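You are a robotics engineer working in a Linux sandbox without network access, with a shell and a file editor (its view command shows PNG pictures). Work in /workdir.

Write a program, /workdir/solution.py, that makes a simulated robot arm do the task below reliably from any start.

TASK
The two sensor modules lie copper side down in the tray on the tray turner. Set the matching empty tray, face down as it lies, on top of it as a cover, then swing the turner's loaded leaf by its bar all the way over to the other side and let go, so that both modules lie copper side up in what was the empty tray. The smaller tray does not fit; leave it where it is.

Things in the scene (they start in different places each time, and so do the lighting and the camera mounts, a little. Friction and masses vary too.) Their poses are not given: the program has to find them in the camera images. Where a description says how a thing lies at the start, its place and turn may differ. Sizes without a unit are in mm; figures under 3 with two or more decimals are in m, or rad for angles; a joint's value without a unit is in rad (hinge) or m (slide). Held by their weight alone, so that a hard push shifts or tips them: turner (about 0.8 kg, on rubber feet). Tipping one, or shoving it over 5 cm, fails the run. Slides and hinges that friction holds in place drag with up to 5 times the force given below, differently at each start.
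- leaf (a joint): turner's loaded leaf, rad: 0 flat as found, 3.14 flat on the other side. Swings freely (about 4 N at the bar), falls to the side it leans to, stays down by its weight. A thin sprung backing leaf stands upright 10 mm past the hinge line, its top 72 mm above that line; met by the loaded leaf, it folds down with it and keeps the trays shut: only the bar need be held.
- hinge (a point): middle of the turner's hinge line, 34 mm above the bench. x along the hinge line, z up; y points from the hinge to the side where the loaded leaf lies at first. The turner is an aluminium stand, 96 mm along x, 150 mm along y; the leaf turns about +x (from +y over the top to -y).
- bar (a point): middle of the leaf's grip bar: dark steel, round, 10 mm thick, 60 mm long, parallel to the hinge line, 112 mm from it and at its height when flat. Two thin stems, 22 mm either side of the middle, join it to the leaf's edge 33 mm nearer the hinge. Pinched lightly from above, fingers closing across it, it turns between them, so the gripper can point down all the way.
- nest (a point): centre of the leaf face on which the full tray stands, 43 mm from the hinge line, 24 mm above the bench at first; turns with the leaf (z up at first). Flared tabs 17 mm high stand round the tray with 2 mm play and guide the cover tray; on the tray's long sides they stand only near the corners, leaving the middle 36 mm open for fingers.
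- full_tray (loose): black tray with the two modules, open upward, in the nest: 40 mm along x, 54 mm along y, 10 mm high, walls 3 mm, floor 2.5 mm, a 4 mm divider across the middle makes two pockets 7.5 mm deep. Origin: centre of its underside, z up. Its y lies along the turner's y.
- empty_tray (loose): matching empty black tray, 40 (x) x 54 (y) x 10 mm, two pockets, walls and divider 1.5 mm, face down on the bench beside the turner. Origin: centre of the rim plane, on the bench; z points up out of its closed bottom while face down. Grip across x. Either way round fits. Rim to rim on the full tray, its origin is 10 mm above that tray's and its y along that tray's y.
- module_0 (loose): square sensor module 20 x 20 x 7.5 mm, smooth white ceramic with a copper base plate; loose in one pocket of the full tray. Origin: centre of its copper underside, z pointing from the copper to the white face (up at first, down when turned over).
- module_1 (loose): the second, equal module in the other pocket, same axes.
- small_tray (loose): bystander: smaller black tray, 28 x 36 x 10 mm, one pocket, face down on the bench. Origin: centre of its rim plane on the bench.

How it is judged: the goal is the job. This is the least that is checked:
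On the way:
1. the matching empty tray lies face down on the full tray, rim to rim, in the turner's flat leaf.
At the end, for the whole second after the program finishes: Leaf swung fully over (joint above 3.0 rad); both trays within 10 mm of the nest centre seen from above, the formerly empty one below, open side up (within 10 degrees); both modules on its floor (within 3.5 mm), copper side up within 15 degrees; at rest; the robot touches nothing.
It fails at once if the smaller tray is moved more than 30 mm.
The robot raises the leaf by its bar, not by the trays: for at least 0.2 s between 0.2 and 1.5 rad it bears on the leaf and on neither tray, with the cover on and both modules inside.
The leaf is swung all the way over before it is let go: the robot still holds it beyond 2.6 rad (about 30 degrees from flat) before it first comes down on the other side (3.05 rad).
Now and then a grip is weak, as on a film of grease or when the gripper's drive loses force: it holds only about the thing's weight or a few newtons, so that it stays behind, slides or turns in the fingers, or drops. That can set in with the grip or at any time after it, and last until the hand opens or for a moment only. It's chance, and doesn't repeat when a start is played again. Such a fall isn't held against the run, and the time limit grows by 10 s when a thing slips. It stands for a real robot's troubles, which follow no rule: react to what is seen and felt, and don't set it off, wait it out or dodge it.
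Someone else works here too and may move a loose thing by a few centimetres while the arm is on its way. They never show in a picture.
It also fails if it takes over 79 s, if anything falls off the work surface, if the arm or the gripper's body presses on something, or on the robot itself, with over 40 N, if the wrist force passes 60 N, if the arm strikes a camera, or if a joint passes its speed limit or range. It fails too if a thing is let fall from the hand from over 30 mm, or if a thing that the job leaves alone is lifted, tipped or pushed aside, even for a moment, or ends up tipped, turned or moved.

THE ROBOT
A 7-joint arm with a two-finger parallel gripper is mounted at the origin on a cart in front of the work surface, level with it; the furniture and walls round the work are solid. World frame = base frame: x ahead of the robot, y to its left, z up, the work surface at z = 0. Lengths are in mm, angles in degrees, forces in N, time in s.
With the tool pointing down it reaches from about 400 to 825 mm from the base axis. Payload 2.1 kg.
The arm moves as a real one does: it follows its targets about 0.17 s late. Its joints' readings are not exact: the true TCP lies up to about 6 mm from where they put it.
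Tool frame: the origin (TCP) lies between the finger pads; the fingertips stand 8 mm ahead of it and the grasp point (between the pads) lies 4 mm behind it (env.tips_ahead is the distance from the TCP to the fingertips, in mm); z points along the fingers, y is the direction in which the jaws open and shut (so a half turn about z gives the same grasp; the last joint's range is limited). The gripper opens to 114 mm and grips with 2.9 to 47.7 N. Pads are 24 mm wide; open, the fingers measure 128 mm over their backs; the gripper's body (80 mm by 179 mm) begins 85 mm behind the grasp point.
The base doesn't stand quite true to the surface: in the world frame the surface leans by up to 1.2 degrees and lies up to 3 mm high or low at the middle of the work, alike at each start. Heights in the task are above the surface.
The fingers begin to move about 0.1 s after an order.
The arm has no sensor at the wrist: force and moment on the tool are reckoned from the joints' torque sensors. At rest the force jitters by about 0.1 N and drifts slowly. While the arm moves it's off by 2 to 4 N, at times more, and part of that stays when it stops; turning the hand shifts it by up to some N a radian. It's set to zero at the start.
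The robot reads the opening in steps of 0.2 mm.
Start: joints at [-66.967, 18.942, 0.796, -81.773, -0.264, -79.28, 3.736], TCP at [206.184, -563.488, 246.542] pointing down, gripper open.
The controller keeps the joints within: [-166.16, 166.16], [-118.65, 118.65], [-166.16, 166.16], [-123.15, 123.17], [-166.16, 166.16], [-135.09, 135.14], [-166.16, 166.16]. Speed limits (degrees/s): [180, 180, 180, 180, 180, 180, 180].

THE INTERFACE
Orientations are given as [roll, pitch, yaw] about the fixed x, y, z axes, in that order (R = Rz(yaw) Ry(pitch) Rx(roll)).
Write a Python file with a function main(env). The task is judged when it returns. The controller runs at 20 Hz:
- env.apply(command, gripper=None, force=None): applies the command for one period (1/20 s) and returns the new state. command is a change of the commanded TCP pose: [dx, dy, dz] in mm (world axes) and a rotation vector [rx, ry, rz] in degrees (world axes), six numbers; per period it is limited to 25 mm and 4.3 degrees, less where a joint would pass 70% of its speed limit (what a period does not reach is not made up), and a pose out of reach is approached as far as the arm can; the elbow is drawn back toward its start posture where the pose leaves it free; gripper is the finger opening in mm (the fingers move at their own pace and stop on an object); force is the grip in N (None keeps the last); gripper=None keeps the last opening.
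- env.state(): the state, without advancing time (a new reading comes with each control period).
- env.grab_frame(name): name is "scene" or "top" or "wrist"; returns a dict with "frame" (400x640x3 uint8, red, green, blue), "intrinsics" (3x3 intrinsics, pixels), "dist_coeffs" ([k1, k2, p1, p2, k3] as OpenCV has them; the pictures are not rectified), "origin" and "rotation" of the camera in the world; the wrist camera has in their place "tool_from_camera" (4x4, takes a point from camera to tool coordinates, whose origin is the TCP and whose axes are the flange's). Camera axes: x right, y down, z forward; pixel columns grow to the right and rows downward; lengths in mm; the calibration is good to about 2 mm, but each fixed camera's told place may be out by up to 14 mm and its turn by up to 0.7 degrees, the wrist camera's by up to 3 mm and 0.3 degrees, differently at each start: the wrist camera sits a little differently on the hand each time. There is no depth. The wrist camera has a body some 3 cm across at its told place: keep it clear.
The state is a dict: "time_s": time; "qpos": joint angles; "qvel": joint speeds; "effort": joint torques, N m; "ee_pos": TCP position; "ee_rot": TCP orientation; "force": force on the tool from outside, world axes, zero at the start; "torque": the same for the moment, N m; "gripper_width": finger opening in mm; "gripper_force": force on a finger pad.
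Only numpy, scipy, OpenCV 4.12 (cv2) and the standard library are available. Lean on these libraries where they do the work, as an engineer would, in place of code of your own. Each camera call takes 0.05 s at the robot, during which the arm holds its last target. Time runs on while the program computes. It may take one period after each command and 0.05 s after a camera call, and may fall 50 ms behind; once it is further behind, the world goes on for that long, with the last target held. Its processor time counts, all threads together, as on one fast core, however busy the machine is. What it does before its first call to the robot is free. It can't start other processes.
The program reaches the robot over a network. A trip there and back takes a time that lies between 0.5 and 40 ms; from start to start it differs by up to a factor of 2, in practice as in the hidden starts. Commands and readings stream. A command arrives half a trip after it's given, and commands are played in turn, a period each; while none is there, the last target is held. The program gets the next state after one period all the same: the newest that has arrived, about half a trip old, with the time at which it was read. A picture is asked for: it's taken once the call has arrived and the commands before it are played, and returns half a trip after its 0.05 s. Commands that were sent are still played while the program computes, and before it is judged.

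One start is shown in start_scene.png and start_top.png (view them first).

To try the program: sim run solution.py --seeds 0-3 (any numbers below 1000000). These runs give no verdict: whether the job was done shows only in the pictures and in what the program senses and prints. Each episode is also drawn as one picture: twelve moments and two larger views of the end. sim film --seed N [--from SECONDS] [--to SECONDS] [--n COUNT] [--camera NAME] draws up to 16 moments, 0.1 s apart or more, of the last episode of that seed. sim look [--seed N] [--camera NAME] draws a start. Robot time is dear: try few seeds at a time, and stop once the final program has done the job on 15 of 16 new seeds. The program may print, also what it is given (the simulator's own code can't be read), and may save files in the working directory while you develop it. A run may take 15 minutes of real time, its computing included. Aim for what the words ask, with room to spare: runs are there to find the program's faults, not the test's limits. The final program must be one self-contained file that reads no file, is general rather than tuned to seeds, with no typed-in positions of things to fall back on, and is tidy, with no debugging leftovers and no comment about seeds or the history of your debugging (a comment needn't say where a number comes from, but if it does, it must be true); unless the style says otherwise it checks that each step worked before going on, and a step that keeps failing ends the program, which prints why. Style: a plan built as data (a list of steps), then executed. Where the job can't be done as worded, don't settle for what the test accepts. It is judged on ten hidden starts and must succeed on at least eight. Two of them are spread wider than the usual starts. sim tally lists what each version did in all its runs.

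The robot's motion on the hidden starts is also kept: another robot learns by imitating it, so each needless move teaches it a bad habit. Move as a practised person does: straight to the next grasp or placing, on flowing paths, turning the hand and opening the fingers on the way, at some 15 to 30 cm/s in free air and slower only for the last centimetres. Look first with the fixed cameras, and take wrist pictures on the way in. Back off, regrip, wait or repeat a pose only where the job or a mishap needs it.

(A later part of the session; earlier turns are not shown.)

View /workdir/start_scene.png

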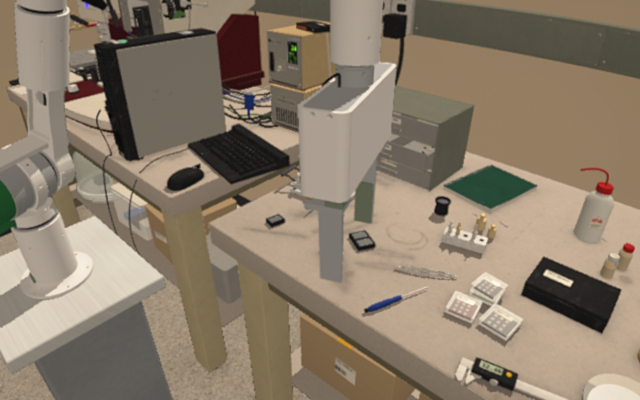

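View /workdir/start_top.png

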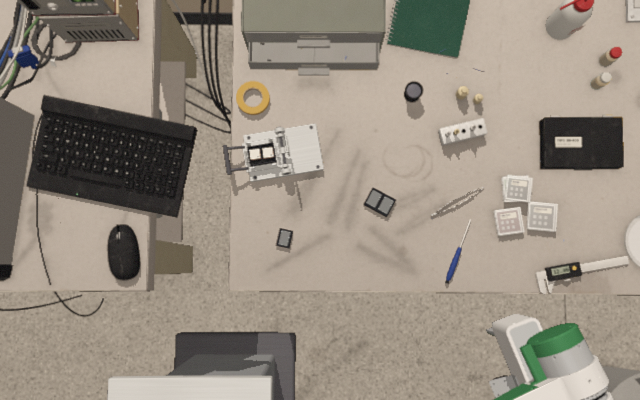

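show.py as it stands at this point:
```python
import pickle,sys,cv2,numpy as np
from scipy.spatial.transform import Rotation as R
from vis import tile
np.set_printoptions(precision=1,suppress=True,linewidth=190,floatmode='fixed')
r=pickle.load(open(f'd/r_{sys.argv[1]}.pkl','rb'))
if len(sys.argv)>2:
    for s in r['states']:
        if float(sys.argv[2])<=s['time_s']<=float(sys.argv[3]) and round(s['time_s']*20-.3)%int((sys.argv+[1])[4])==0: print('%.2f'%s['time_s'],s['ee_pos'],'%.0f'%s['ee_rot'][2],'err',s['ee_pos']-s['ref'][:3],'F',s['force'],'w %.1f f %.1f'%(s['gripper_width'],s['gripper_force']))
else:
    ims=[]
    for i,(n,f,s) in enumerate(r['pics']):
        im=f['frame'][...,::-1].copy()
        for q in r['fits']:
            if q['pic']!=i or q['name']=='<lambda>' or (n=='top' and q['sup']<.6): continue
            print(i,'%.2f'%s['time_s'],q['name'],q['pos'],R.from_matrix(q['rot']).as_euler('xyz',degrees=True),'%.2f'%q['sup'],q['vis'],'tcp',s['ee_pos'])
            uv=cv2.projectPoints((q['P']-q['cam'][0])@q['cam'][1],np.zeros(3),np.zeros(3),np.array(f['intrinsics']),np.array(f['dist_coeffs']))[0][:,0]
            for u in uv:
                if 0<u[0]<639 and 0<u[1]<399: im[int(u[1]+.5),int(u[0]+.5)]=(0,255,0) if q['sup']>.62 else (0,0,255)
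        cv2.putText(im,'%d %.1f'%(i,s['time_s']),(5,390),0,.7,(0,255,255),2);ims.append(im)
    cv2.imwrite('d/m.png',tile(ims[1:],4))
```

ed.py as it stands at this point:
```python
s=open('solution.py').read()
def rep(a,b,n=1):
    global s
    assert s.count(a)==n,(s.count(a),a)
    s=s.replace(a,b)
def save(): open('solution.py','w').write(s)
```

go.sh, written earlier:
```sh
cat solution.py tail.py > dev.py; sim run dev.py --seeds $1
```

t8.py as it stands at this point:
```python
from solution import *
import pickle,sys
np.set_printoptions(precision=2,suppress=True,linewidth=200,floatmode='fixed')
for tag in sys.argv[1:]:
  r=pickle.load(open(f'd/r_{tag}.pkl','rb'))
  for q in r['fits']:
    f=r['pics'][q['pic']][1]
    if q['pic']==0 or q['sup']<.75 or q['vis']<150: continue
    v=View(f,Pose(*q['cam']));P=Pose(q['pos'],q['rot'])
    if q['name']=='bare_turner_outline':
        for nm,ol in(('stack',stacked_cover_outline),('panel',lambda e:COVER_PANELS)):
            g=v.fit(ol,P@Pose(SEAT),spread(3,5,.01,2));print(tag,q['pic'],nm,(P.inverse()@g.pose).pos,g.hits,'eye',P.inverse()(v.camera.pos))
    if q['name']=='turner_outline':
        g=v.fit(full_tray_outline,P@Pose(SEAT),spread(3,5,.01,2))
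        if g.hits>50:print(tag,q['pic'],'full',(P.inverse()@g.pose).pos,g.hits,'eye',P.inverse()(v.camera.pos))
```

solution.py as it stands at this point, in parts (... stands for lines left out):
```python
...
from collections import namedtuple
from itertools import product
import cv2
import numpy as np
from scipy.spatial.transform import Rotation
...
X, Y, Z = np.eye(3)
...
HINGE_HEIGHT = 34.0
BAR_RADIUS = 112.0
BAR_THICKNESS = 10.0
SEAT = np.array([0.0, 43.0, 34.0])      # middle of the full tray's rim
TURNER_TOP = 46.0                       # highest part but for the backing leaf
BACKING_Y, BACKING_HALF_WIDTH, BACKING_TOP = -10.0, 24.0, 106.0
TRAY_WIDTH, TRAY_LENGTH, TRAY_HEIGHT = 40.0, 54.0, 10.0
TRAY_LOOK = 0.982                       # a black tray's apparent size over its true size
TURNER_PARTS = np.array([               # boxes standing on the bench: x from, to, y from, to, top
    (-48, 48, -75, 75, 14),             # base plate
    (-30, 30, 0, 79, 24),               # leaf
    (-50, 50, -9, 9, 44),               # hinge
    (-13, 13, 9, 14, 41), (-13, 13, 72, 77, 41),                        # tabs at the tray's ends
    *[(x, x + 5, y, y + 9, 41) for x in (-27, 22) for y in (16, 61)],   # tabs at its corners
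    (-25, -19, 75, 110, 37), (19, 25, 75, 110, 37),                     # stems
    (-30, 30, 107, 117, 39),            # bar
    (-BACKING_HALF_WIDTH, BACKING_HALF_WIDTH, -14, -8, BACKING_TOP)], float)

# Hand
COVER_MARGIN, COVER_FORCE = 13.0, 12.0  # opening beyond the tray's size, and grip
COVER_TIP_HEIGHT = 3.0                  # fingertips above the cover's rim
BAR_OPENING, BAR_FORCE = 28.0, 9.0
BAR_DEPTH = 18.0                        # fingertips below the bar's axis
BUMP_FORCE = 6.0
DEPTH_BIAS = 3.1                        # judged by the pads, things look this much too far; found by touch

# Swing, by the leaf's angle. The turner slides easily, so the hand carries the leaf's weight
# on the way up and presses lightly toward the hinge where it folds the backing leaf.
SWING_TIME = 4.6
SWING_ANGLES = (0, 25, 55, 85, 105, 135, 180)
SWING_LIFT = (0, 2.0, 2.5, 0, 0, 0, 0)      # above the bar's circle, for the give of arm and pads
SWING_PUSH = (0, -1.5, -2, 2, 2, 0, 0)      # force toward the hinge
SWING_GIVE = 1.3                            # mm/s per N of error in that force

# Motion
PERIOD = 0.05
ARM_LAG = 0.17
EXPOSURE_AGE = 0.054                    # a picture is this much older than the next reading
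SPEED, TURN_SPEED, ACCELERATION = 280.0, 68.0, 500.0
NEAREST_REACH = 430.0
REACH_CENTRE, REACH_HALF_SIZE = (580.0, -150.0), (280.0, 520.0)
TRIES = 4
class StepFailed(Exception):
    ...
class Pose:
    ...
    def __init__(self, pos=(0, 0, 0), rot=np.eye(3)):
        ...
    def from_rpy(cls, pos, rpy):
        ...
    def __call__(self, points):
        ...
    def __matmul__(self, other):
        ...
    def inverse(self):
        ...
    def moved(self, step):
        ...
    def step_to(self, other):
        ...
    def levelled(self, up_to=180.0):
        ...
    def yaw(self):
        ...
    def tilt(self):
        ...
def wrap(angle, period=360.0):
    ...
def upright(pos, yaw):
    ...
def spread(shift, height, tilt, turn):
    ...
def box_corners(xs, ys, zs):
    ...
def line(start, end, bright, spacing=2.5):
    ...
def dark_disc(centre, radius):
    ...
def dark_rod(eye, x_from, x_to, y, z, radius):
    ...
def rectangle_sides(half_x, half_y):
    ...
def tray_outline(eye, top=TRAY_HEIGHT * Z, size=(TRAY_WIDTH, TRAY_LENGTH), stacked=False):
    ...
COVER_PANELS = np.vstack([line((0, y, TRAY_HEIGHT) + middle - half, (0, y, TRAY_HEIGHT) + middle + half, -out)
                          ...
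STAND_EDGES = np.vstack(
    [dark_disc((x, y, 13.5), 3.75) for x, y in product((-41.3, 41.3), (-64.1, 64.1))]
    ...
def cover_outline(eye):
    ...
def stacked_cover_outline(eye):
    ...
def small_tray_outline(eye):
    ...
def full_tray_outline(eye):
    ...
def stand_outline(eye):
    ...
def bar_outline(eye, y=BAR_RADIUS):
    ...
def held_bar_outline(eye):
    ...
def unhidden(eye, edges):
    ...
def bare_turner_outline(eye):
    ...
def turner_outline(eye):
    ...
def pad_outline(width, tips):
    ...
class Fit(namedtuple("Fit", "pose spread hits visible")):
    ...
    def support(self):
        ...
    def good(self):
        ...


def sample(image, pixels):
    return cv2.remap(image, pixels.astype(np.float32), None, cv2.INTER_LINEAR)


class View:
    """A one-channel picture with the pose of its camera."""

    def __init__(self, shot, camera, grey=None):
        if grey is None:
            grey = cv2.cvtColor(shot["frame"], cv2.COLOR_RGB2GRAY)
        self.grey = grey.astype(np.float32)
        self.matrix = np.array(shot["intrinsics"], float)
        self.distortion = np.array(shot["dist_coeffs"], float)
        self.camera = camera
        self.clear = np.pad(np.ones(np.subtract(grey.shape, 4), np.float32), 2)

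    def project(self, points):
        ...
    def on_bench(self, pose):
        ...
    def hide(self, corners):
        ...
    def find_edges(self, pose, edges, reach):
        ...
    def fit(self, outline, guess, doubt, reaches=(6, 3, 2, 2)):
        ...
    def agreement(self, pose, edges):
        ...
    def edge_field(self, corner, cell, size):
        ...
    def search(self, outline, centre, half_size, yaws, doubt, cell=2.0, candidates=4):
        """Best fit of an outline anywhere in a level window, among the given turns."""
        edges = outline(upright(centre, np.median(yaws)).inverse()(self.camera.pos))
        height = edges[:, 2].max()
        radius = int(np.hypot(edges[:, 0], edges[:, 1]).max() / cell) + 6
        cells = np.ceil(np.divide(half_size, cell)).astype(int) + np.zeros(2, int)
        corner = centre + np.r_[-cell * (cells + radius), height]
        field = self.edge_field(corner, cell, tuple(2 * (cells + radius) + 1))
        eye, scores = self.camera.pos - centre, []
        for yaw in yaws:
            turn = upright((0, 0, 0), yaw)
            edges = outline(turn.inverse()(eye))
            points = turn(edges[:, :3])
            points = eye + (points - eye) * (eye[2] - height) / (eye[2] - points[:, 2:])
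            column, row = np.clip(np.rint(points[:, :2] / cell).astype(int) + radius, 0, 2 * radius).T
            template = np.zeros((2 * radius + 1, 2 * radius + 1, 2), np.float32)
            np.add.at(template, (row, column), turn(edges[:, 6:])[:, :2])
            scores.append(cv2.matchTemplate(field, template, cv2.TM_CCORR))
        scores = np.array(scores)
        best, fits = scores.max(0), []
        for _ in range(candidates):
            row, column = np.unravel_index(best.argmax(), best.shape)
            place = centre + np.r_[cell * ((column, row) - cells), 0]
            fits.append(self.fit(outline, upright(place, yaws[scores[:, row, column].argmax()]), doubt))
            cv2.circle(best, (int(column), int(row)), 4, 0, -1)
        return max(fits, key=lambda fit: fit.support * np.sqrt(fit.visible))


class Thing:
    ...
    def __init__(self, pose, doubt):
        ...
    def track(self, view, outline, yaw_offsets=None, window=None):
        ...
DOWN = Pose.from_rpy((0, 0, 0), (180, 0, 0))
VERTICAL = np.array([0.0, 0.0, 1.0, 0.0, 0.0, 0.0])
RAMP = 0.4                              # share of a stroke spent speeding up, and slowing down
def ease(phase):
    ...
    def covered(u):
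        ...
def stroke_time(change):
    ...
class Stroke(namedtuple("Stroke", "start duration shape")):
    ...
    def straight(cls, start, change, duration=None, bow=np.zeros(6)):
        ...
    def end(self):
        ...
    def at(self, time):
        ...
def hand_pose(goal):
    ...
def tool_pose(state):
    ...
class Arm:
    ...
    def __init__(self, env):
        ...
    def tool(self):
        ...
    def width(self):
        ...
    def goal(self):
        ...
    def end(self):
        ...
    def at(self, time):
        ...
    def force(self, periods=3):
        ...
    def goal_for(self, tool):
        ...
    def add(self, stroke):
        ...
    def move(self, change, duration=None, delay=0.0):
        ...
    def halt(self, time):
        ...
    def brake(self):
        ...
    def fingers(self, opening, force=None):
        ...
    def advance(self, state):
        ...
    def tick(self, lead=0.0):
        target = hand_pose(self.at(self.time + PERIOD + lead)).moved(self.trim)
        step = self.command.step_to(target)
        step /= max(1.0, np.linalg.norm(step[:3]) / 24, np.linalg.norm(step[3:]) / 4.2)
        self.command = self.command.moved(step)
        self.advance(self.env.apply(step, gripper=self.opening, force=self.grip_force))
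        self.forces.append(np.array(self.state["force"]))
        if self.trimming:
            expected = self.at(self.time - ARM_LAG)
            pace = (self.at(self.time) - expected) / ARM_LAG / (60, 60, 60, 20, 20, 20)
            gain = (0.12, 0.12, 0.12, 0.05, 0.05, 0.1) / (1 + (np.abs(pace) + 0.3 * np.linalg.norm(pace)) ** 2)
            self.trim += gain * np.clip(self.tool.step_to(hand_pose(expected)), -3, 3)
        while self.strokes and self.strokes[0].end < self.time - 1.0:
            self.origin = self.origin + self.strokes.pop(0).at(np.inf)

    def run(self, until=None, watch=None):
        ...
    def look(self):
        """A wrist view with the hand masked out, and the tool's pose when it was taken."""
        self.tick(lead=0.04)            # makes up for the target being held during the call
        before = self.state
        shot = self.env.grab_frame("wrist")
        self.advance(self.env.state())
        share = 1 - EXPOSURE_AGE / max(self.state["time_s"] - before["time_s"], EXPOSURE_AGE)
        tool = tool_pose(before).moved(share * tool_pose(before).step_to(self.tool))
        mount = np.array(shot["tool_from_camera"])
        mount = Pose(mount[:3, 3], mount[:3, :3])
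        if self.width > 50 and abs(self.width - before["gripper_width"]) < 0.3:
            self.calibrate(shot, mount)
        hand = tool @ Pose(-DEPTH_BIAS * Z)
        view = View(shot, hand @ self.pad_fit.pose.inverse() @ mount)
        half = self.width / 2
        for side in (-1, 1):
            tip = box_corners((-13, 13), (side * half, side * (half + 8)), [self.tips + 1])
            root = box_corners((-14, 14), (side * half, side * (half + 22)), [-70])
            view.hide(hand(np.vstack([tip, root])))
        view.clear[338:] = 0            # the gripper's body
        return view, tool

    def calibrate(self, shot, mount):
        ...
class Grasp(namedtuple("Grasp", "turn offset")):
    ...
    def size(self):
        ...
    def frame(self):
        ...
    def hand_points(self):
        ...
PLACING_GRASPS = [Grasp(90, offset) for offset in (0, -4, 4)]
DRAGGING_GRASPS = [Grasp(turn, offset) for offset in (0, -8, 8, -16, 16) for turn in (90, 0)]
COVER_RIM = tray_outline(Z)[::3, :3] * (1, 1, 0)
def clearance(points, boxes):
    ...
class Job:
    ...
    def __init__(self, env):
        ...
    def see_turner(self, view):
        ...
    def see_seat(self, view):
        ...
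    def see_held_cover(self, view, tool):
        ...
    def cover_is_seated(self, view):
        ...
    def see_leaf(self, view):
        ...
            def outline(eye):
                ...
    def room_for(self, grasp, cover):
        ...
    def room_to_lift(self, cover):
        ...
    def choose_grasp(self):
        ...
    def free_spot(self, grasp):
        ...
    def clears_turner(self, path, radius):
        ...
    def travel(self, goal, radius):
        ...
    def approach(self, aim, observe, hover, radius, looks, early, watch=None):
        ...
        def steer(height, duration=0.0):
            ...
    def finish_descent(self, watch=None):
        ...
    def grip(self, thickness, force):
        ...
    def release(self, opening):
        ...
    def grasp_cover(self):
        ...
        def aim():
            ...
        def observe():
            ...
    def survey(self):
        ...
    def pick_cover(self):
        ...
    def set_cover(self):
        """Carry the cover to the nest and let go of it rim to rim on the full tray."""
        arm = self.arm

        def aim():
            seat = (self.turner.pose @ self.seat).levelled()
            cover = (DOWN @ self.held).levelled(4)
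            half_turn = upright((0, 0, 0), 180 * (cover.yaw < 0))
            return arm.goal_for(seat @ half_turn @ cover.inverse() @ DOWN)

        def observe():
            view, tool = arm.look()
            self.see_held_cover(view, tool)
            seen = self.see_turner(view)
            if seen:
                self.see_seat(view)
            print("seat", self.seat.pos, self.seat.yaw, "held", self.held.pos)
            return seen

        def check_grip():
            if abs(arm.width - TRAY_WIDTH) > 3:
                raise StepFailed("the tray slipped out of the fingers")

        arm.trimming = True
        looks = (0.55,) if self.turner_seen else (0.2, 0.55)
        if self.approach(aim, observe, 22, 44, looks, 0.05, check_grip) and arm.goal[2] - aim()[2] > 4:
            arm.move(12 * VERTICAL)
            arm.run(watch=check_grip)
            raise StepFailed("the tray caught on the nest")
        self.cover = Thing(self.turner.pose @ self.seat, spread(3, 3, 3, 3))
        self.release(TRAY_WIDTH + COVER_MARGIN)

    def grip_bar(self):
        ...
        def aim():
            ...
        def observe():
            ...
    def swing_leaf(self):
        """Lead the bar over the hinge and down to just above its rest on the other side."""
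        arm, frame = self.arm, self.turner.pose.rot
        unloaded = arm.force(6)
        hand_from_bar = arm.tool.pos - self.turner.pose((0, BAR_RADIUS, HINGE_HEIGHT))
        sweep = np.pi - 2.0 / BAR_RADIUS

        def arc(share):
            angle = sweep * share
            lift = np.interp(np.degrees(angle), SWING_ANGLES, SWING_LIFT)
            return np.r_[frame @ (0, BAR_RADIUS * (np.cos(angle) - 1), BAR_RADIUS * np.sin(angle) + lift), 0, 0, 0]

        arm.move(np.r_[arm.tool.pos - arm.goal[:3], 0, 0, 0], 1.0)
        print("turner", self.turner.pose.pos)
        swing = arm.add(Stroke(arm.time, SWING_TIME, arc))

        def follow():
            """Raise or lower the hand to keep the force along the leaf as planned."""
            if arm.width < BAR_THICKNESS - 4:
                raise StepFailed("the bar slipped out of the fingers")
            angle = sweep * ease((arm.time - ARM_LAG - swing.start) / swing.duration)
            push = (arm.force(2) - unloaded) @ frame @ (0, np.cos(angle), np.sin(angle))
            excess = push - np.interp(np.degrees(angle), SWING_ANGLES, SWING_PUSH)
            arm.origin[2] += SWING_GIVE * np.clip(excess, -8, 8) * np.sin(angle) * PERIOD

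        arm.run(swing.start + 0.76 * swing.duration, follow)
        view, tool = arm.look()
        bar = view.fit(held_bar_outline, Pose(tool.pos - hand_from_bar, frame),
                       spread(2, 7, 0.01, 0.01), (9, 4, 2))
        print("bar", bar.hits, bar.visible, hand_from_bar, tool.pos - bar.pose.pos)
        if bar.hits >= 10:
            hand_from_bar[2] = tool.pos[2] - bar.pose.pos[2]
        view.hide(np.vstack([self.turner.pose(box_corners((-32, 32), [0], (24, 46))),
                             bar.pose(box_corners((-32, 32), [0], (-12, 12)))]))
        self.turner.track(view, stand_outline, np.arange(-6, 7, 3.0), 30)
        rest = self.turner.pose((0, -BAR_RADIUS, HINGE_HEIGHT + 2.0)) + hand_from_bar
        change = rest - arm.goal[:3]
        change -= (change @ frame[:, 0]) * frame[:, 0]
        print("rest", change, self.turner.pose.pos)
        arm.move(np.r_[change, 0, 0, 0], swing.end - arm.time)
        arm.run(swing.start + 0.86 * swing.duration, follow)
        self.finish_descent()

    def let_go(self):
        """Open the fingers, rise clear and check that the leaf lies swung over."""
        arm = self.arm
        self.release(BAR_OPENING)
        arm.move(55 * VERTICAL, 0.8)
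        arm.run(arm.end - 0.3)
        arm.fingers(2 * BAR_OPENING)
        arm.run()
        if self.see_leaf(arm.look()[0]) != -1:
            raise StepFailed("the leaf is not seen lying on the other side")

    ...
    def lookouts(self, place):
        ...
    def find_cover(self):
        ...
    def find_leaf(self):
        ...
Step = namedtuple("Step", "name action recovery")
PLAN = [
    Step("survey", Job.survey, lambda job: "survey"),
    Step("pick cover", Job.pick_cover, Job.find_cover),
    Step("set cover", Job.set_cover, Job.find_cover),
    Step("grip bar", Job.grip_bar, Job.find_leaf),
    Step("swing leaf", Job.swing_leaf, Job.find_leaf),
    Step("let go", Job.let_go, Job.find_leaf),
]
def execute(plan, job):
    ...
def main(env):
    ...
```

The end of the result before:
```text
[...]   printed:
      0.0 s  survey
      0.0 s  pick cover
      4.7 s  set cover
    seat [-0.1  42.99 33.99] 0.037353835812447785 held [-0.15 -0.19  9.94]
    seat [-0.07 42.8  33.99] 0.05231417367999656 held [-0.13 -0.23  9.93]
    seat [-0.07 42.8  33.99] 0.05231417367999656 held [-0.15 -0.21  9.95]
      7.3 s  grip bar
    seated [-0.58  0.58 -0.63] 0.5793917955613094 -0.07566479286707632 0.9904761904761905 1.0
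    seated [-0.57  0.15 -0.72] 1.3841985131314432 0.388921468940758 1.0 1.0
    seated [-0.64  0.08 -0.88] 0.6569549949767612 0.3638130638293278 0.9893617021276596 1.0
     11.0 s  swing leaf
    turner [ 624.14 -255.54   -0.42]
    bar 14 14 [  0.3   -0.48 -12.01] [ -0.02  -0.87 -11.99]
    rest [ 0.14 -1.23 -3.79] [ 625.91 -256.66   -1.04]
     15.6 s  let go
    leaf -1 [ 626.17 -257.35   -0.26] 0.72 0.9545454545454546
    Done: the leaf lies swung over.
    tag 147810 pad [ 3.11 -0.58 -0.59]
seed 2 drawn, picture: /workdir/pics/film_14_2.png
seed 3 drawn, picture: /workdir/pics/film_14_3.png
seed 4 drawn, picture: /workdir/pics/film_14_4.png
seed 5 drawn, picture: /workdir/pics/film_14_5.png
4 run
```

```bash
cd /workdir; cat > plot.py <<'E'
import pickle,sys,cv2,numpy as np
rows=[]
for tag in sys.argv[1:]:
    r=pickle.load(open(f'd/r_{tag}.pkl','rb'));S=r['states'];t=np.array([s['time_s'] for s in S]);p=np.array([s['ee_pos'] for s in S]);F=np.array([s['force'] for s in S])
    yaw=np.degrees(np.unwrap(np.radians([s['ee_rot'][2] for s in S])));w=np.array([s['gripper_width'] for s in S])
    im=np.full((340,2000,3),255,'u1');k=1600/max(t[-1],18)
    for y in range(0,300,50): cv2.line(im,(0,330-y),(1600,330-y),(225,)*3)
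    for x in range(int(t[-1])+1): cv2.putText(im,str(x),(int(x*k),12),0,.4,(0,0,0))
    for _,_,s in r['pics']: cv2.line(im,(int(s['time_s']*k),15),(int(s['time_s']*k),330),(200,255,200))
    def pl(x,y,c): cv2.polylines(im,[np.c_[x*k,330-y].astype('i4')],False,c,1,cv2.LINE_AA)
    pl(t[1:],np.linalg.norm(np.diff(p,axis=0),axis=1)/np.diff(t),(0,0,220));pl(t,p[:,2],(220,0,0));pl(t[1:],abs(np.diff(yaw))/np.diff(t),(0,160,220));pl(t,w,(150,150,150));pl(t,250+5*F[:,2],(0,0,0));pl(t,250+5*F[:,1],(200,0,200))
    cv2.polylines(im,[np.c_[1620-p[:,1]*.6,330-(p[:,0]-200)*.6].astype('i4')],False,(0,0,0),1,cv2.LINE_AA);rows.append(im)
cv2.imwrite('d/m.png',np.vstack(rows))
E
python3 plot.py 149558 150324 147041 147810; python3 show.py 147041 15.6 18 2
```

View /workdir/d/m.png

View /workdir/pics/film_14_4.png

```text
15.69 [ 520.1 -348.1   98.9] -29 err [ 0.4 -3.3  0.5] F [ 4.7 -2.9  2.9] w 9.6 f 9.0
15.79 [ 516.9 -353.8   90.3] -29 err [ 0.5 -3.1  0.7] F [ 5.3 -4.5  3.8] w 9.6 f 9.0
15.89 [ 513.4 -358.2   81.3] -29 err [-0.3 -2.6  0.5] F [ 5.6 -4.4  2.2] w 9.6 f 9.0
15.99 [ 510.7 -361.8   72.4] -29 err [-0.8 -2.4  0.4] F [ 4.9 -4.0  0.8] w 9.6 f 9.0
16.12 [ 508.3 -365.5   61.6] -29 err [-1.4 -2.7 -0.1] F [ 5.3 -3.8  0.4] w 9.8 f 9.0
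16.22 [ 506.8 -366.9   55.0] -29 err [-1.9 -2.3  0.6] F [ 3.3 -4.0  0.4] w 9.8 f 9.0
16.32 [ 505.9 -368.4   48.5] -29 err [-2.0 -2.6  0.4] F [ 3.6 -6.0  0.8] w 9.8 f 9.0
16.42 [ 505.3 -369.4   42.8] -29 err [-2.1 -2.7  0.1] F [ 2.8 -5.2  2.1] w 9.8 f 9.0
16.52 [ 504.9 -370.1   38.0] -29 err [-2.1 -2.7 -0.0] F [ 3.4 -4.5  0.8] w 9.8 f 9.0
16.62 [ 504.7 -370.5   34.0] -29 err [-1.9 -2.4 -0.1] F [ 3.4 -4.6  0.5] w 9.6 f 9.0
16.72 [ 504.5 -370.7   30.7] -29 err [-1.7 -2.0 -0.3] F [ 2.7 -5.1  0.8] w 9.6 f 9.0
16.82 [ 504.4 -370.9   28.3] -29 err [-1.4 -1.6 -0.5] F [ 1.9 -5.6  0.4] w 9.6 f 9.0
16.92 [ 504.4 -371.0   26.5] -29 err [-1.2 -1.2 -0.8] F [ 1.2 -5.6  0.2] w 9.6 f 9.0
17.02 [ 504.5 -370.9   25.5] -29 err [-0.9 -0.8 -1.0] F [ 1.0 -4.8  0.3] w 9.6 f 9.0
17.12 [ 505.1 -370.6   25.0] -29 err [-0.2 -0.3 -1.1] F [ 0.4 -4.1  0.8] w 9.6 f 9.0
17.22 [ 505.1 -370.5   24.8] -29 err [-0.2 -0.2 -1.2] F [ 1.1 -4.2  0.3] w 10.2 f 1.4
17.32 [ 507.3 -366.2   24.3] -28 err [ 2.0  4.1 -1.7] F [ 1.4 -3.0 -0.2] w 20.0 f 1.5
17.42 [ 509.0 -363.2   24.1] -28 err [ 3.7  7.1 -1.9] F [ 3.6 -2.3 -0.7] w 26.9 f 0.5
17.52 [ 509.5 -364.0   24.2] -28 err [ 4.2  6.3 -1.8] F [ 4.4 -0.8 -0.1] w 27.9 f 0.0
17.62 [ 508.4 -366.4   24.6] -28 err [ 3.1  3.9 -3.2] F [ 4.2 -0.2 -0.3] w 27.9 f 0.0
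17.72 [ 504.0 -367.1   30.0] -28 err [-1.3  3.2 -4.7] F [ 4.2 -0.7 -0.8] w 27.9 f 0.0
17.82 [ 502.9 -369.5   40.9] -29 err [-2.4  0.7 -4.6] F [ 4.2 -0.6 -0.2] w 27.9 f 0.0
17.92 [ 503.1 -372.0   53.4] -29 err [-2.2 -1.7 -3.6] F [ 3.8 -1.2 -1.2] w 27.9 f 0.0
```

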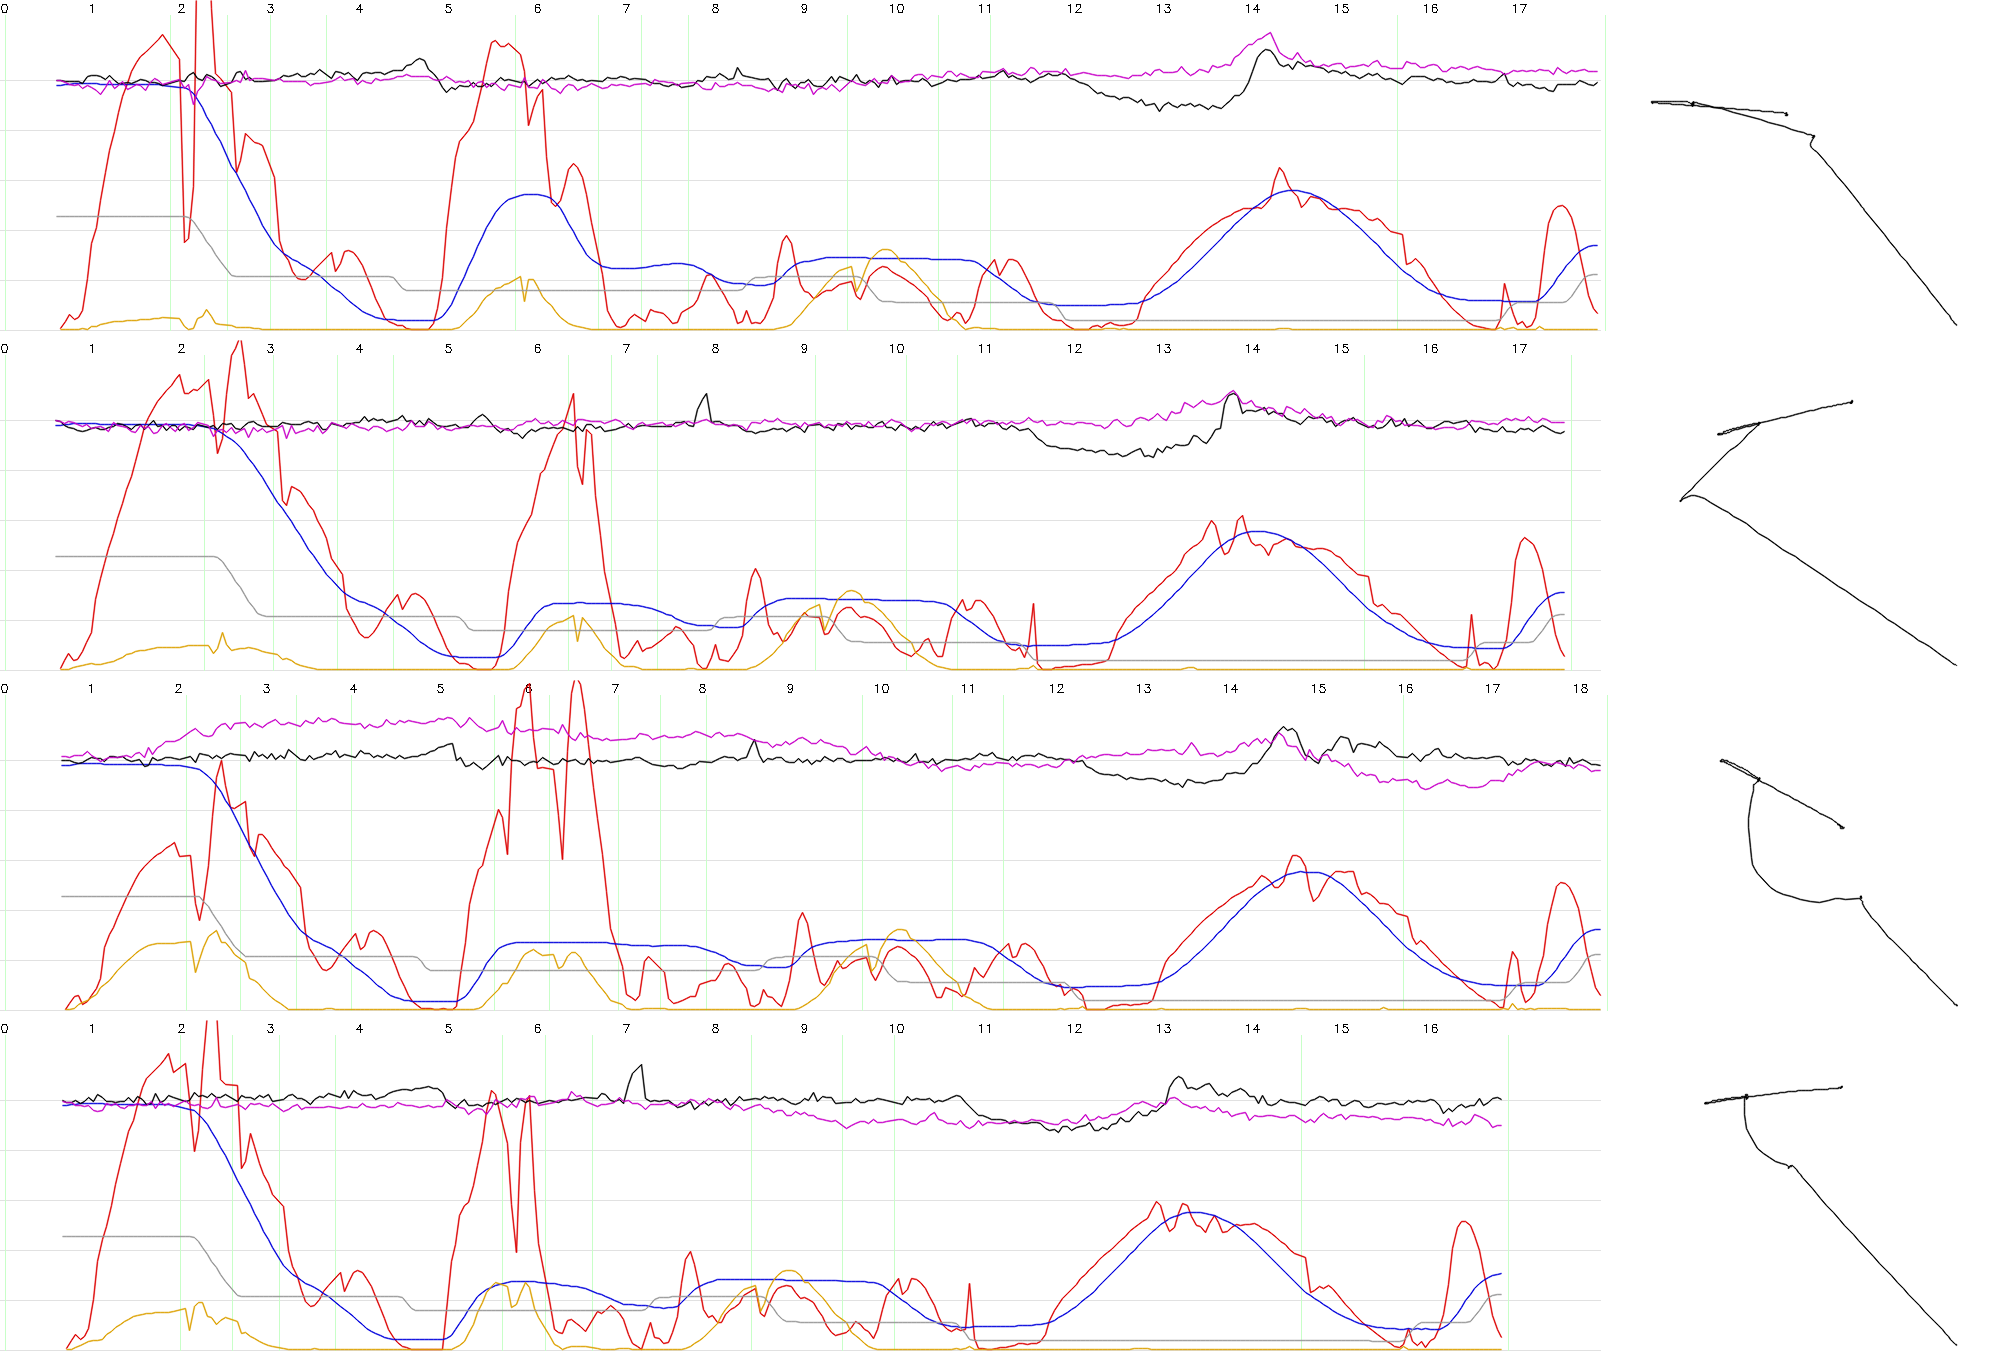

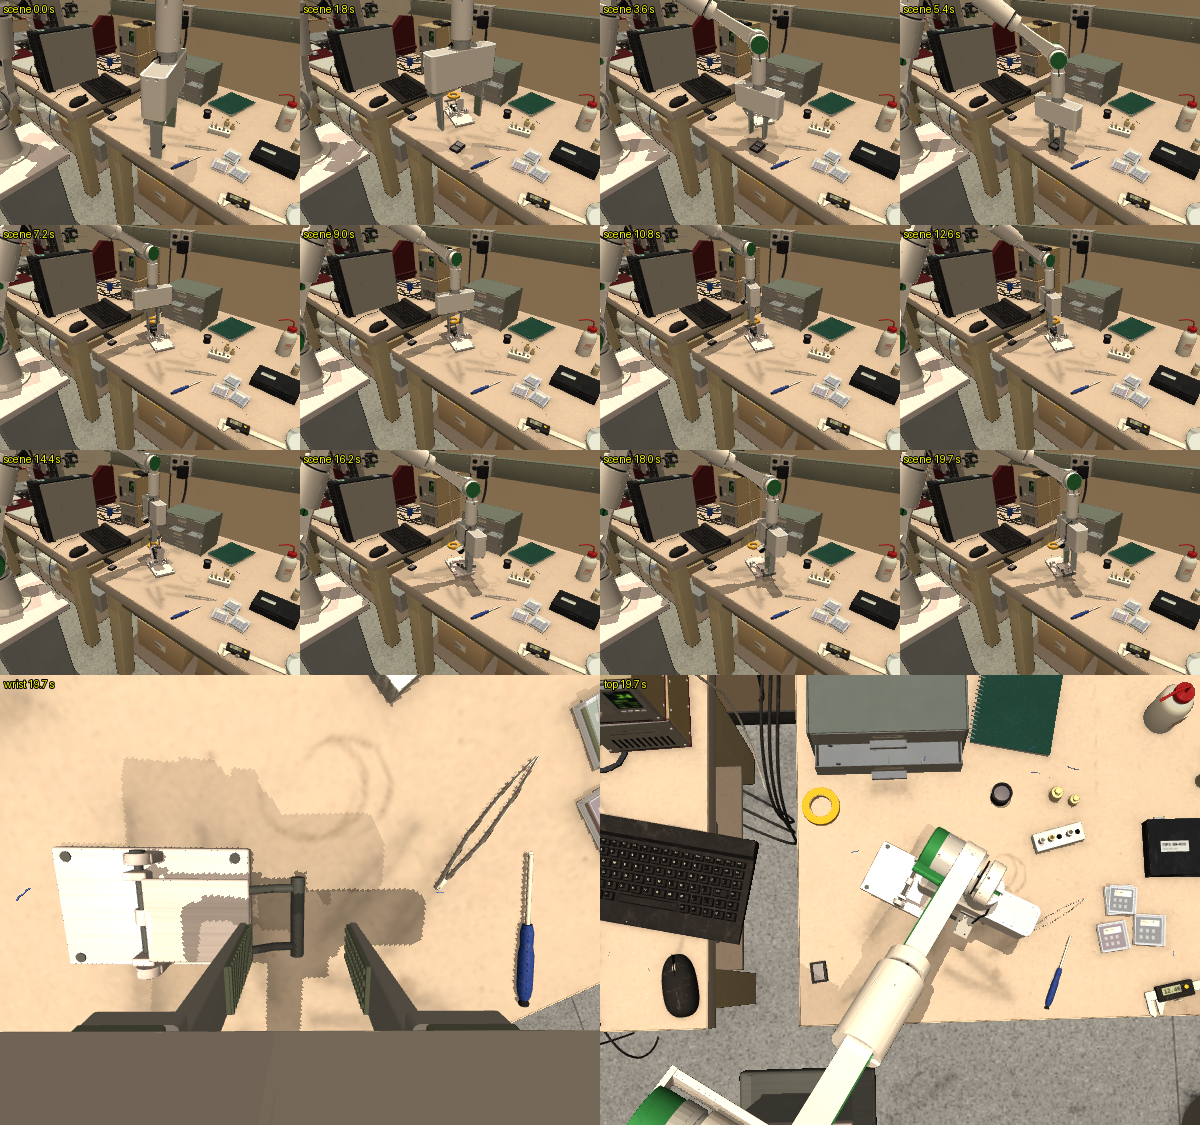

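```bash
cd /workdir; python3 show.py 147041 | grep -v -e stacked -e 'bare' | head -40; python3 - <<'E'
from ed import rep,save
rep('''    """A one-channel picture with the pose of its camera."""

    def __init__(self, shot, camera, grey=None):
''','''    """A one-channel picture with the pose of its camera.

    keep_moving is called during long computations, so that a moving arm is not left waiting.
    """

    def __init__(self, shot, camera, grey=None, keep_moving=lambda: None):
''')
rep("        self.camera = camera\n","        self.camera, self.keep_moving = camera, keep_moving\n")
rep('''among the given turns."""
''','''among the given turns."""
        self.keep_moving()
''')
rep('''        scores = np.array(scores)
''','''        self.keep_moving()
        scores = np.array(scores)
''')
rep("self.pad_fit.pose.inverse() @ mount)","self.pad_fit.pose.inverse() @ mount, keep_moving=self.tick)")
rep("COVER_TIP_HEIGHT = 3.0","COVER_TIP_HEIGHT = 3.8")
rep("(60, 60, 60, 20, 20, 20)","(60, 60, 35, 20, 20, 20)")
rep("looks, 0.05, check_grip","looks, 0.15, check_grip")
rep("Stroke(arm.time, SWING_TIME, arc)","Stroke(arm.time - 0.3, SWING_TIME, arc)")
a='''        view.hide(np.vstack([self.turner.pose(box_corners((-32, 32), [0], (24, 46))),'''
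import ed
i=ed.s.index("        def follow():");j=ed.s.index("    def let_go(")
ed.s=ed.s[:i]+'''        def comply():
            """Hold the planned force along the leaf and, on the way down, yield sideways to the bar."""
            angle = sweep * ease((arm.time - ARM_LAG - swing.start) / swing.duration)
            push = (arm.force(2) - unloaded) @ frame @ (0, np.cos(angle), np.sin(angle))
            excess = push - np.interp(np.degrees(angle), SWING_ANGLES, SWING_PUSH)
            arm.origin[2] += SWING_GIVE * np.clip(excess, -8, 8) * np.sin(angle) * PERIOD * (not landing)
            strain = (arm.tool.pos - arm.at(arm.time - ARM_LAG)[:3]) @ frame[:, 1]
            arm.origin[:3] += 0.12 * min(np.cos(angle), 0) ** 2 * strain * frame[:, 1]
            if arm.width < BAR_THICKNESS - 4:
                raise StepFailed(f"the bar slipped out of the fingers at {np.degrees(angle):.0f} degrees")

        landing = False
        arm.run(swing.start + 0.76 * swing.duration, comply)
        view, tool = arm.look()         # the bar creeps along the pads as it turns
        bar = view.fit(held_bar_outline, Pose(tool.pos - hand_from_bar, frame),
                       spread(2, 7, 0.01, 0.01), (12, 6, 3, 2))
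        print("bar", bar.hits, bar.visible, hand_from_bar, tool.pos - bar.pose.pos)
        if bar.hits >= 10:
            hand_from_bar = tool.pos - bar.pose.pos
        rest = self.turner.pose((0, -BAR_RADIUS, HINGE_HEIGHT + LANDING_GAP)) + hand_from_bar
        arm.move((rest[2] - arm.goal[2]) * VERTICAL, swing.end - arm.time)
        landing = True
        arm.run(swing.start + 0.86 * swing.duration, comply)
        self.finish_descent(comply)

'''+ed.s[j:]
rep("np.pi - 2.0 / BAR_RADIUS","np.pi - LANDING_GAP / BAR_RADIUS")
rep("SWING_GIVE = 1.3 ","LANDING_GAP = 1.5                           # the bar is led this close to its rest\nSWING_GIVE = 1.3 ")
save()
E
bash go.sh 120; bash go.sh 167; bash go.sh 6-9
```

```text
0 0.07 turner_outline [ 558.0 -262.2  -25.2] [  0.1   0.0 -28.3] 0.97 253 tcp [ 208.0 -561.2  244.5]
0 0.07 cover_outline [ 379.9 -391.3    2.2] [ -0.0   0.0 -87.0] 1.00 142 tcp [ 208.0 -561.2  244.5]
1 2.13 turner_outline [ 554.8 -262.1    0.0] [  0.0   0.0 -28.3] 0.00 0 tcp [ 301.5 -468.2  243.5]
1 2.13 cover_outline [ 388.5 -400.0   -1.4] [  0.0   0.0 -87.2] 1.00 142 tcp [ 301.5 -468.2  243.5]
2 2.76 turner_outline [ 554.4 -262.7   -0.1] [  0.0  -0.0 -28.2] 0.30 16 tcp [ 367.0 -411.2  181.3]
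2 2.76 cover_outline [ 387.9 -401.7   -0.3] [ -0.1  -0.1 -86.8] 1.00 142 tcp [ 367.0 -411.2  181.3]
3 3.39 turner_outline [ 557.1 -263.4    0.2] [ -0.0   0.0 -28.3] 0.02 2 tcp [ 388.7 -401.3   84.7]
3 3.39 cover_outline [ 388.9 -401.6   -0.5] [ -0.3  -0.1 -87.4] 1.00 142 tcp [ 388.7 -401.3   84.7]
4 4.03 turner_outline [ 554.8 -262.1    0.0] [  0.0   0.0 -28.3] 0.00 0 tcp [ 389.1 -402.0   46.6]
4 4.03 cover_outline [ 389.1 -401.5   -1.2] [ -0.4   0.0 -87.4] 0.99 142 tcp [ 389.1 -402.0   46.6]
5 5.66 cover_outline [ 386.4 -394.2   40.5] [ -0.2  -0.3 -86.2] 0.99 111 tcp [ 386.4 -387.0   57.1]
5 5.66 turner_outline [ 554.8 -262.1    0.0] [  0.0   0.0 -28.3] 0.00 0 tcp [ 386.4 -387.0   57.1]
6 6.29 cover_outline [ 408.6 -246.2   57.7] [ -0.6  -0.1 -59.2] 0.99 111 tcp [ 416.6 -236.0   67.2]
6 6.29 turner_outline [ 553.0 -265.6    2.6] [ -0.1  -0.2 -28.7] 0.50 50 tcp [ 416.6 -236.0   67.2]
7 7.08 cover_outline [ 571.1 -223.0   56.8] [ -0.6  -0.4 -28.7] 0.92 112 tcp [ 573.6 -222.9   66.0]
7 7.08 turner_outline [ 555.1 -263.8   -0.5] [  0.7   0.1 -28.4] 0.51 158 tcp [ 573.6 -222.9   66.0]
7 7.08 turner_outline [ 563.9 -268.7   -0.8] [  0.9   0.5 -28.6] 0.94 164 tcp [ 573.6 -222.9   66.0]
7 7.08 turner_outline [ 572.1 -273.0   -0.7] [  0.7   0.1 -28.3] 0.46 162 tcp [ 573.6 -222.9   66.0]
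7 7.08 full_tray_outline [ 584.5 -231.6   33.8] [  0.9   0.5 -28.6] 0.52 26 tcp [ 573.6 -222.9   66.0]
8 7.56 cover_outline [ 582.6 -230.0   54.3] [ -0.7   0.2 -28.4] 0.92 111 tcp [ 584.3 -231.1   64.0]
8 7.56 turner_outline [ 564.2 -268.7   -0.7] [  0.9   0.5 -28.5] 0.95 175 tcp [ 584.3 -231.1   64.0]
8 7.56 full_tray_outline [ 584.8 -231.6   33.9] [  0.9   0.5 -28.6] 0.34 17 tcp [ 584.3 -231.1   64.0]
9 8.09 cover_outline [ 585.4 -232.1   51.7] [ -0.7   0.2 -28.7] 0.95 112 tcp [ 585.8 -232.0   60.2]
9 8.09 turner_outline [ 564.2 -268.8   -0.6] [  0.9   0.5 -28.5] 0.94 156 tcp [ 585.8 -232.0   60.2]
9 8.09 full_tray_outline [ 584.9 -231.6   34.0] [  0.9   0.5 -28.6] 0.30 15 tcp [ 585.8 -232.0   60.2]
13 16.07 held_bar_outline [ 511.5 -362.6   79.7] [  0.7   0.4 -28.6] 0.28 14 tcp [ 509.2 -364.1   66.0]
13 16.07 stand_outline [ 561.0 -272.5   -0.0] [  0.7   0.4 -29.4] 0.93 69 tcp [ 509.2 -364.1   66.0]
14 18.40 outline [ 560.8 -272.8   -0.4] [  0.6  -0.1 -29.4] 0.74 152 tcp [ 503.6 -373.7   81.6]
14 18.40 outline [ 568.8 -277.7   -0.4] [  0.2  -0.1 -29.5] 0.37 156 tcp [ 503.6 -373.7   81.6]
seed 120: ran (22.07 s, 0.53 s of it while the program computed)
  peaks (forces smoothed over 0.04 s; joint_speed as a share of its limit): {'wrist_N': 8.89, 'joint_speed': 0.46}
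  printed:
      0.0 s  survey
      0.0 s  pick cover
      8.8 s  set cover
    seat [ 0. 43. 34.] 0.0 held [-1.27 -0.03 11.09]
    seat [ 0.21 43.47 34.  ] -0.05508673084342934 held [-1.34  0.   11.11]
    seat [ 0.08 43.15 33.99] -0.050508839798140866 held [-1.41  0.03 11.15]
     11.3 s  grip bar
    seated [-0.86 -0.01 -0.76] 0.4168269648636007 -0.15135460114684401 1.0 1.0
    seated [-0.49 -0.26 -0.53] 1.0222283538998833 0.39448650397532237 1.0 1.0
    seated [-0.42 -0.32 -0.53] 1.368883850859983 0.42977513871490924 0.9900990099009901 1.0
     15.0 s  swing leaf
    turner [ 451.39 -353.99   -0.59]
    bar 11 14 [ -2.36   0.57 -12.36] [-2.73 -0.16 -9.79]
     19.3 s  let go
    leaf -1 [ 453.53 -354.04   -0.43] 0.7320261437908496 0.9318181818181818
    Done: the leaf lies swung over.
    tag 148756 pad [ 1.51 -2.95 -0.46]
seed 120 drawn, picture: /workdir/pics/film_15_120.png
1 run
seed 167: ran (24.55 s, 0.56 s of it while the program computed)
  peaks (forces smoothed over 0.04 s; joint_speed as a share of its limit): {'wrist_N': 9.32, 'joint_speed': 0.39}; upsets: ['empty_tray was moved 17 mm at 2.9 s']
  printed:
      0.0 s  survey
      0.0 s  pick cover
     10.3 s  set cover
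    seat [ 0.21 42.99 33.97] 0.08440428054829309 held [ 1.89 -0.23  9.58]
    seat [ 0.08 42.76 33.97] 0.05496178581551048 held [ 1.9  -0.15  9.52]
    seat [ 0.08 42.76 33.97] 0.05496178581551048 held [ 1.97 -0.14  9.46]
     13.8 s  grip bar
    seated [-1.32  1.15 -0.52] 0.8138554814900996 -0.2075608710526221 1.0 1.0
    seated [-0.98  0.85 -0.67] 1.1391361448553015 0.06989735256238624 1.0 1.0
    seated [-0.9   0.84 -0.56] 0.8656514680905879 -0.07725064101238731 1.0 1.0
     17.4 s  swing leaf
    turner [ 501.67 -339.     -1.25]
    bar 14 14 [ -1.5   -0.37 -12.21] [ -1.46  -0.6  -10.03]
     21.8 s  let go
    leaf -1 [ 503.86 -339.31   -1.18] 0.743421052631579 0.9090909090909091
    Done: the leaf lies swung over.
    tag 148481 pad [ 2.55 -1.91 -4.7 ]
seed 167 drawn, picture: /workdir/pics/film_16_167.png
1 run
seed 6: ran (18.88 s, 0.53 s of it while the program computed)
  peaks (forces smoothed over 0.04 s; joint_speed as a share of its limit): {'wrist_N': 10.16, 'joint_speed': 0.39}
  printed:
      0.0 s  survey
      0.0 s  pick cover
      4.8 s  set cover
    seat [ 0.02 43.   34.03] -0.08104033934971076 held [ 0.77 -0.28 10.49]
    seat [ 0.1  43.02 34.03] -0.11750401636228484 held [ 0.81 -0.22 10.51]
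    seat [ 0.1  43.   34.03] -0.1470471617844065 held [ 0.77 -0.2  10.51]
      8.1 s  grip bar
    seated [ 0.32 -0.06 -0.79] 0.6211243641141345 -0.29809505504240813 1.0 1.0
    seated [ 0.73 -0.26 -0.57] 0.3450132209223014 0.06338126844673557 1.0 1.0
    seated [ 0.72 -0.51 -0.82] 0.5270480363792981 0.03698728994636686 1.0 1.0
     11.8 s  swing leaf
    turner [ 453.05 -311.42   -0.08]
    bar 14 14 [ -1.28  -0.28 -11.8 ] [ -1.65  -0.66 -11.56]
     16.1 s  let go
    leaf -1 [ 453.55 -314.21   -0.22] 0.7058823529411765 0.9090909090909091
    Done: the leaf lies swung over.
    tag 147193 pad [ 0.75 -0.39 -3.97]
seed 7: ran (18.51 s, 0.54 s of it while the program computed)
  peaks (forces smoothed over 0.04 s; joint_speed as a share of its limit): {'wrist_N': 8.42, 'joint_speed': 0.6}
  printed:
      0.0 s  survey
      0.0 s  pick cover
      5.2 s  set cover
    seat [-0.24 43.09 33.98] -0.09743238818535174 held [-0.31 -0.19 11.12]
    seat [-0.   43.18 33.99] -0.12654610459459584 held [-0.3  -0.15 11.09]
    seat [ 0.09 43.28 33.99] -0.12581687802676234 held [-0.36 -0.24 11.07]
      7.7 s  grip bar
    seated [-0.15 -0.19 -0.77] 0.6598389964629254 0.1296458588407367 1.0 1.0
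    seated [ 0.12 -0.43 -0.61] 0.5790779740130292 0.4534078379118175 0.9903846153846154 1.0
    seated [ 0.22 -0.71 -0.84] 0.7126703048157922 0.5665758102099809 0.9716981132075472 1.0
     11.4 s  swing leaf
    turner [ 492.34 -324.4    -0.33]
    bar 14 14 [ -1.47   1.34 -12.3 ] [-2.07  1.06 -8.28]
     15.8 s  let go
    leaf -1 [ 493.85 -324.09   -1.05] 0.7189542483660131 0.8636363636363636
    Done: the leaf lies swung over.
    tag 147927 pad [ 0.96 -2.07 -2.63]
seed 8: ran (18.44 s, 0.53 s of it while the program computed)
  peaks (forces smoothed over 0.04 s; joint_speed as a share of its limit): {'wrist_N': 8.46, 'joint_speed': 0.58}; upsets: ['empty_tray was moved 16 mm at 2.1 s']
  printed:
      0.0 s  survey
      0.0 s  pick cover
      4.6 s  set cover
    seat [ 0. 43. 34.] 0.0 held [ 0.06 -0.09 11.06]
    seat [ 0.   42.99 34.  ] 0.02281312097788052 held [ 0.04 -0.09 11.11]
    seat [-0.05 43.04 34.  ] 0.01330330871157769 held [-0.06 -0.09 11.18]
      7.7 s  grip bar
    seated [ 0.06  0.41 -0.68] 0.6102030486880384 -0.07845116868733011 1.0 1.0
    seated [ 0.29  0.11 -0.74] 1.2770120781605006 0.12078621317327132 1.0 1.0
    seated [ 0.23  0.13 -0.67] 0.7300211877320462 0.05702293364161384 1.0 1.0
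     11.3 s  swing leaf
    turner [ 448.9  -235.98    2.75]
    bar 14 14 [ -1.81   0.01 -12.19] [ -1.35  -0.51 -10.39]
     15.7 s  let go
    leaf -1 [ 450.6  -238.07    0.85] 0.7712418300653595 0.9318181818181818
    Done: the leaf lies swung over.
    tag 147918 pad [ 0.2  -2.34 -1.95]
seed 9: ran (18.04 s, 0.56 s of it while the program computed)
  peaks (forces smoothed over 0.04 s; joint_speed as a share of its limit): {'wrist_N': 9.48, 'joint_speed': 0.42}; upsets: ['empty_tray was moved 22 mm at 2.2 s']
  printed:
      0.0 s  survey
      0.0 s  pick cover
      4.2 s  set cover
    seat [ 0. 43. 34.] 0.0 held [ 0.57 -0.27 10.82]
    seat [ 0.04 43.33 34.  ] 0.0060940531986548 held [ 0.71 -0.26 10.91]
    seat [ 0.04 43.42 34.  ] -0.003586163472045527 held [ 0.64 -0.22 11.05]
      7.3 s  grip bar
    seated [ 0.93  1.61 -0.41] 0.32430753361096304 -0.059047292989222094 0.9813084112149533 1.0
    seated [ 1.35  1.01 -0.97] 1.307525710363644 0.3218007505031226 1.0 1.0
    seated [ 1.34  0.82 -1.54] 1.21244551197147 0.3146501443369663 0.9896907216494846 1.0
     11.0 s  swing leaf
    turner [ 603.23 -259.57    0.15]
    bar 14 14 [ -0.5   -0.77 -12.26] [-0.79 -1.05 -8.97]
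     15.3 s  let go
    leaf -1 [ 605.45 -258.38   -0.04] 0.7152317880794702 0.8409090909090909
    Done: the leaf lies swung over.
    tag 148274 pad [ 0.98 -0.07 -2.28]
seed 6 drawn, picture: /workdir/pics/film_20_6.png
seed 7 drawn, picture: /workdir/pics/film_20_7.png
seed 8 drawn, picture: /workdir/pics/film_20_8.png
seed 9 drawn, picture: /workdir/pics/film_20_9.png
4 run
```

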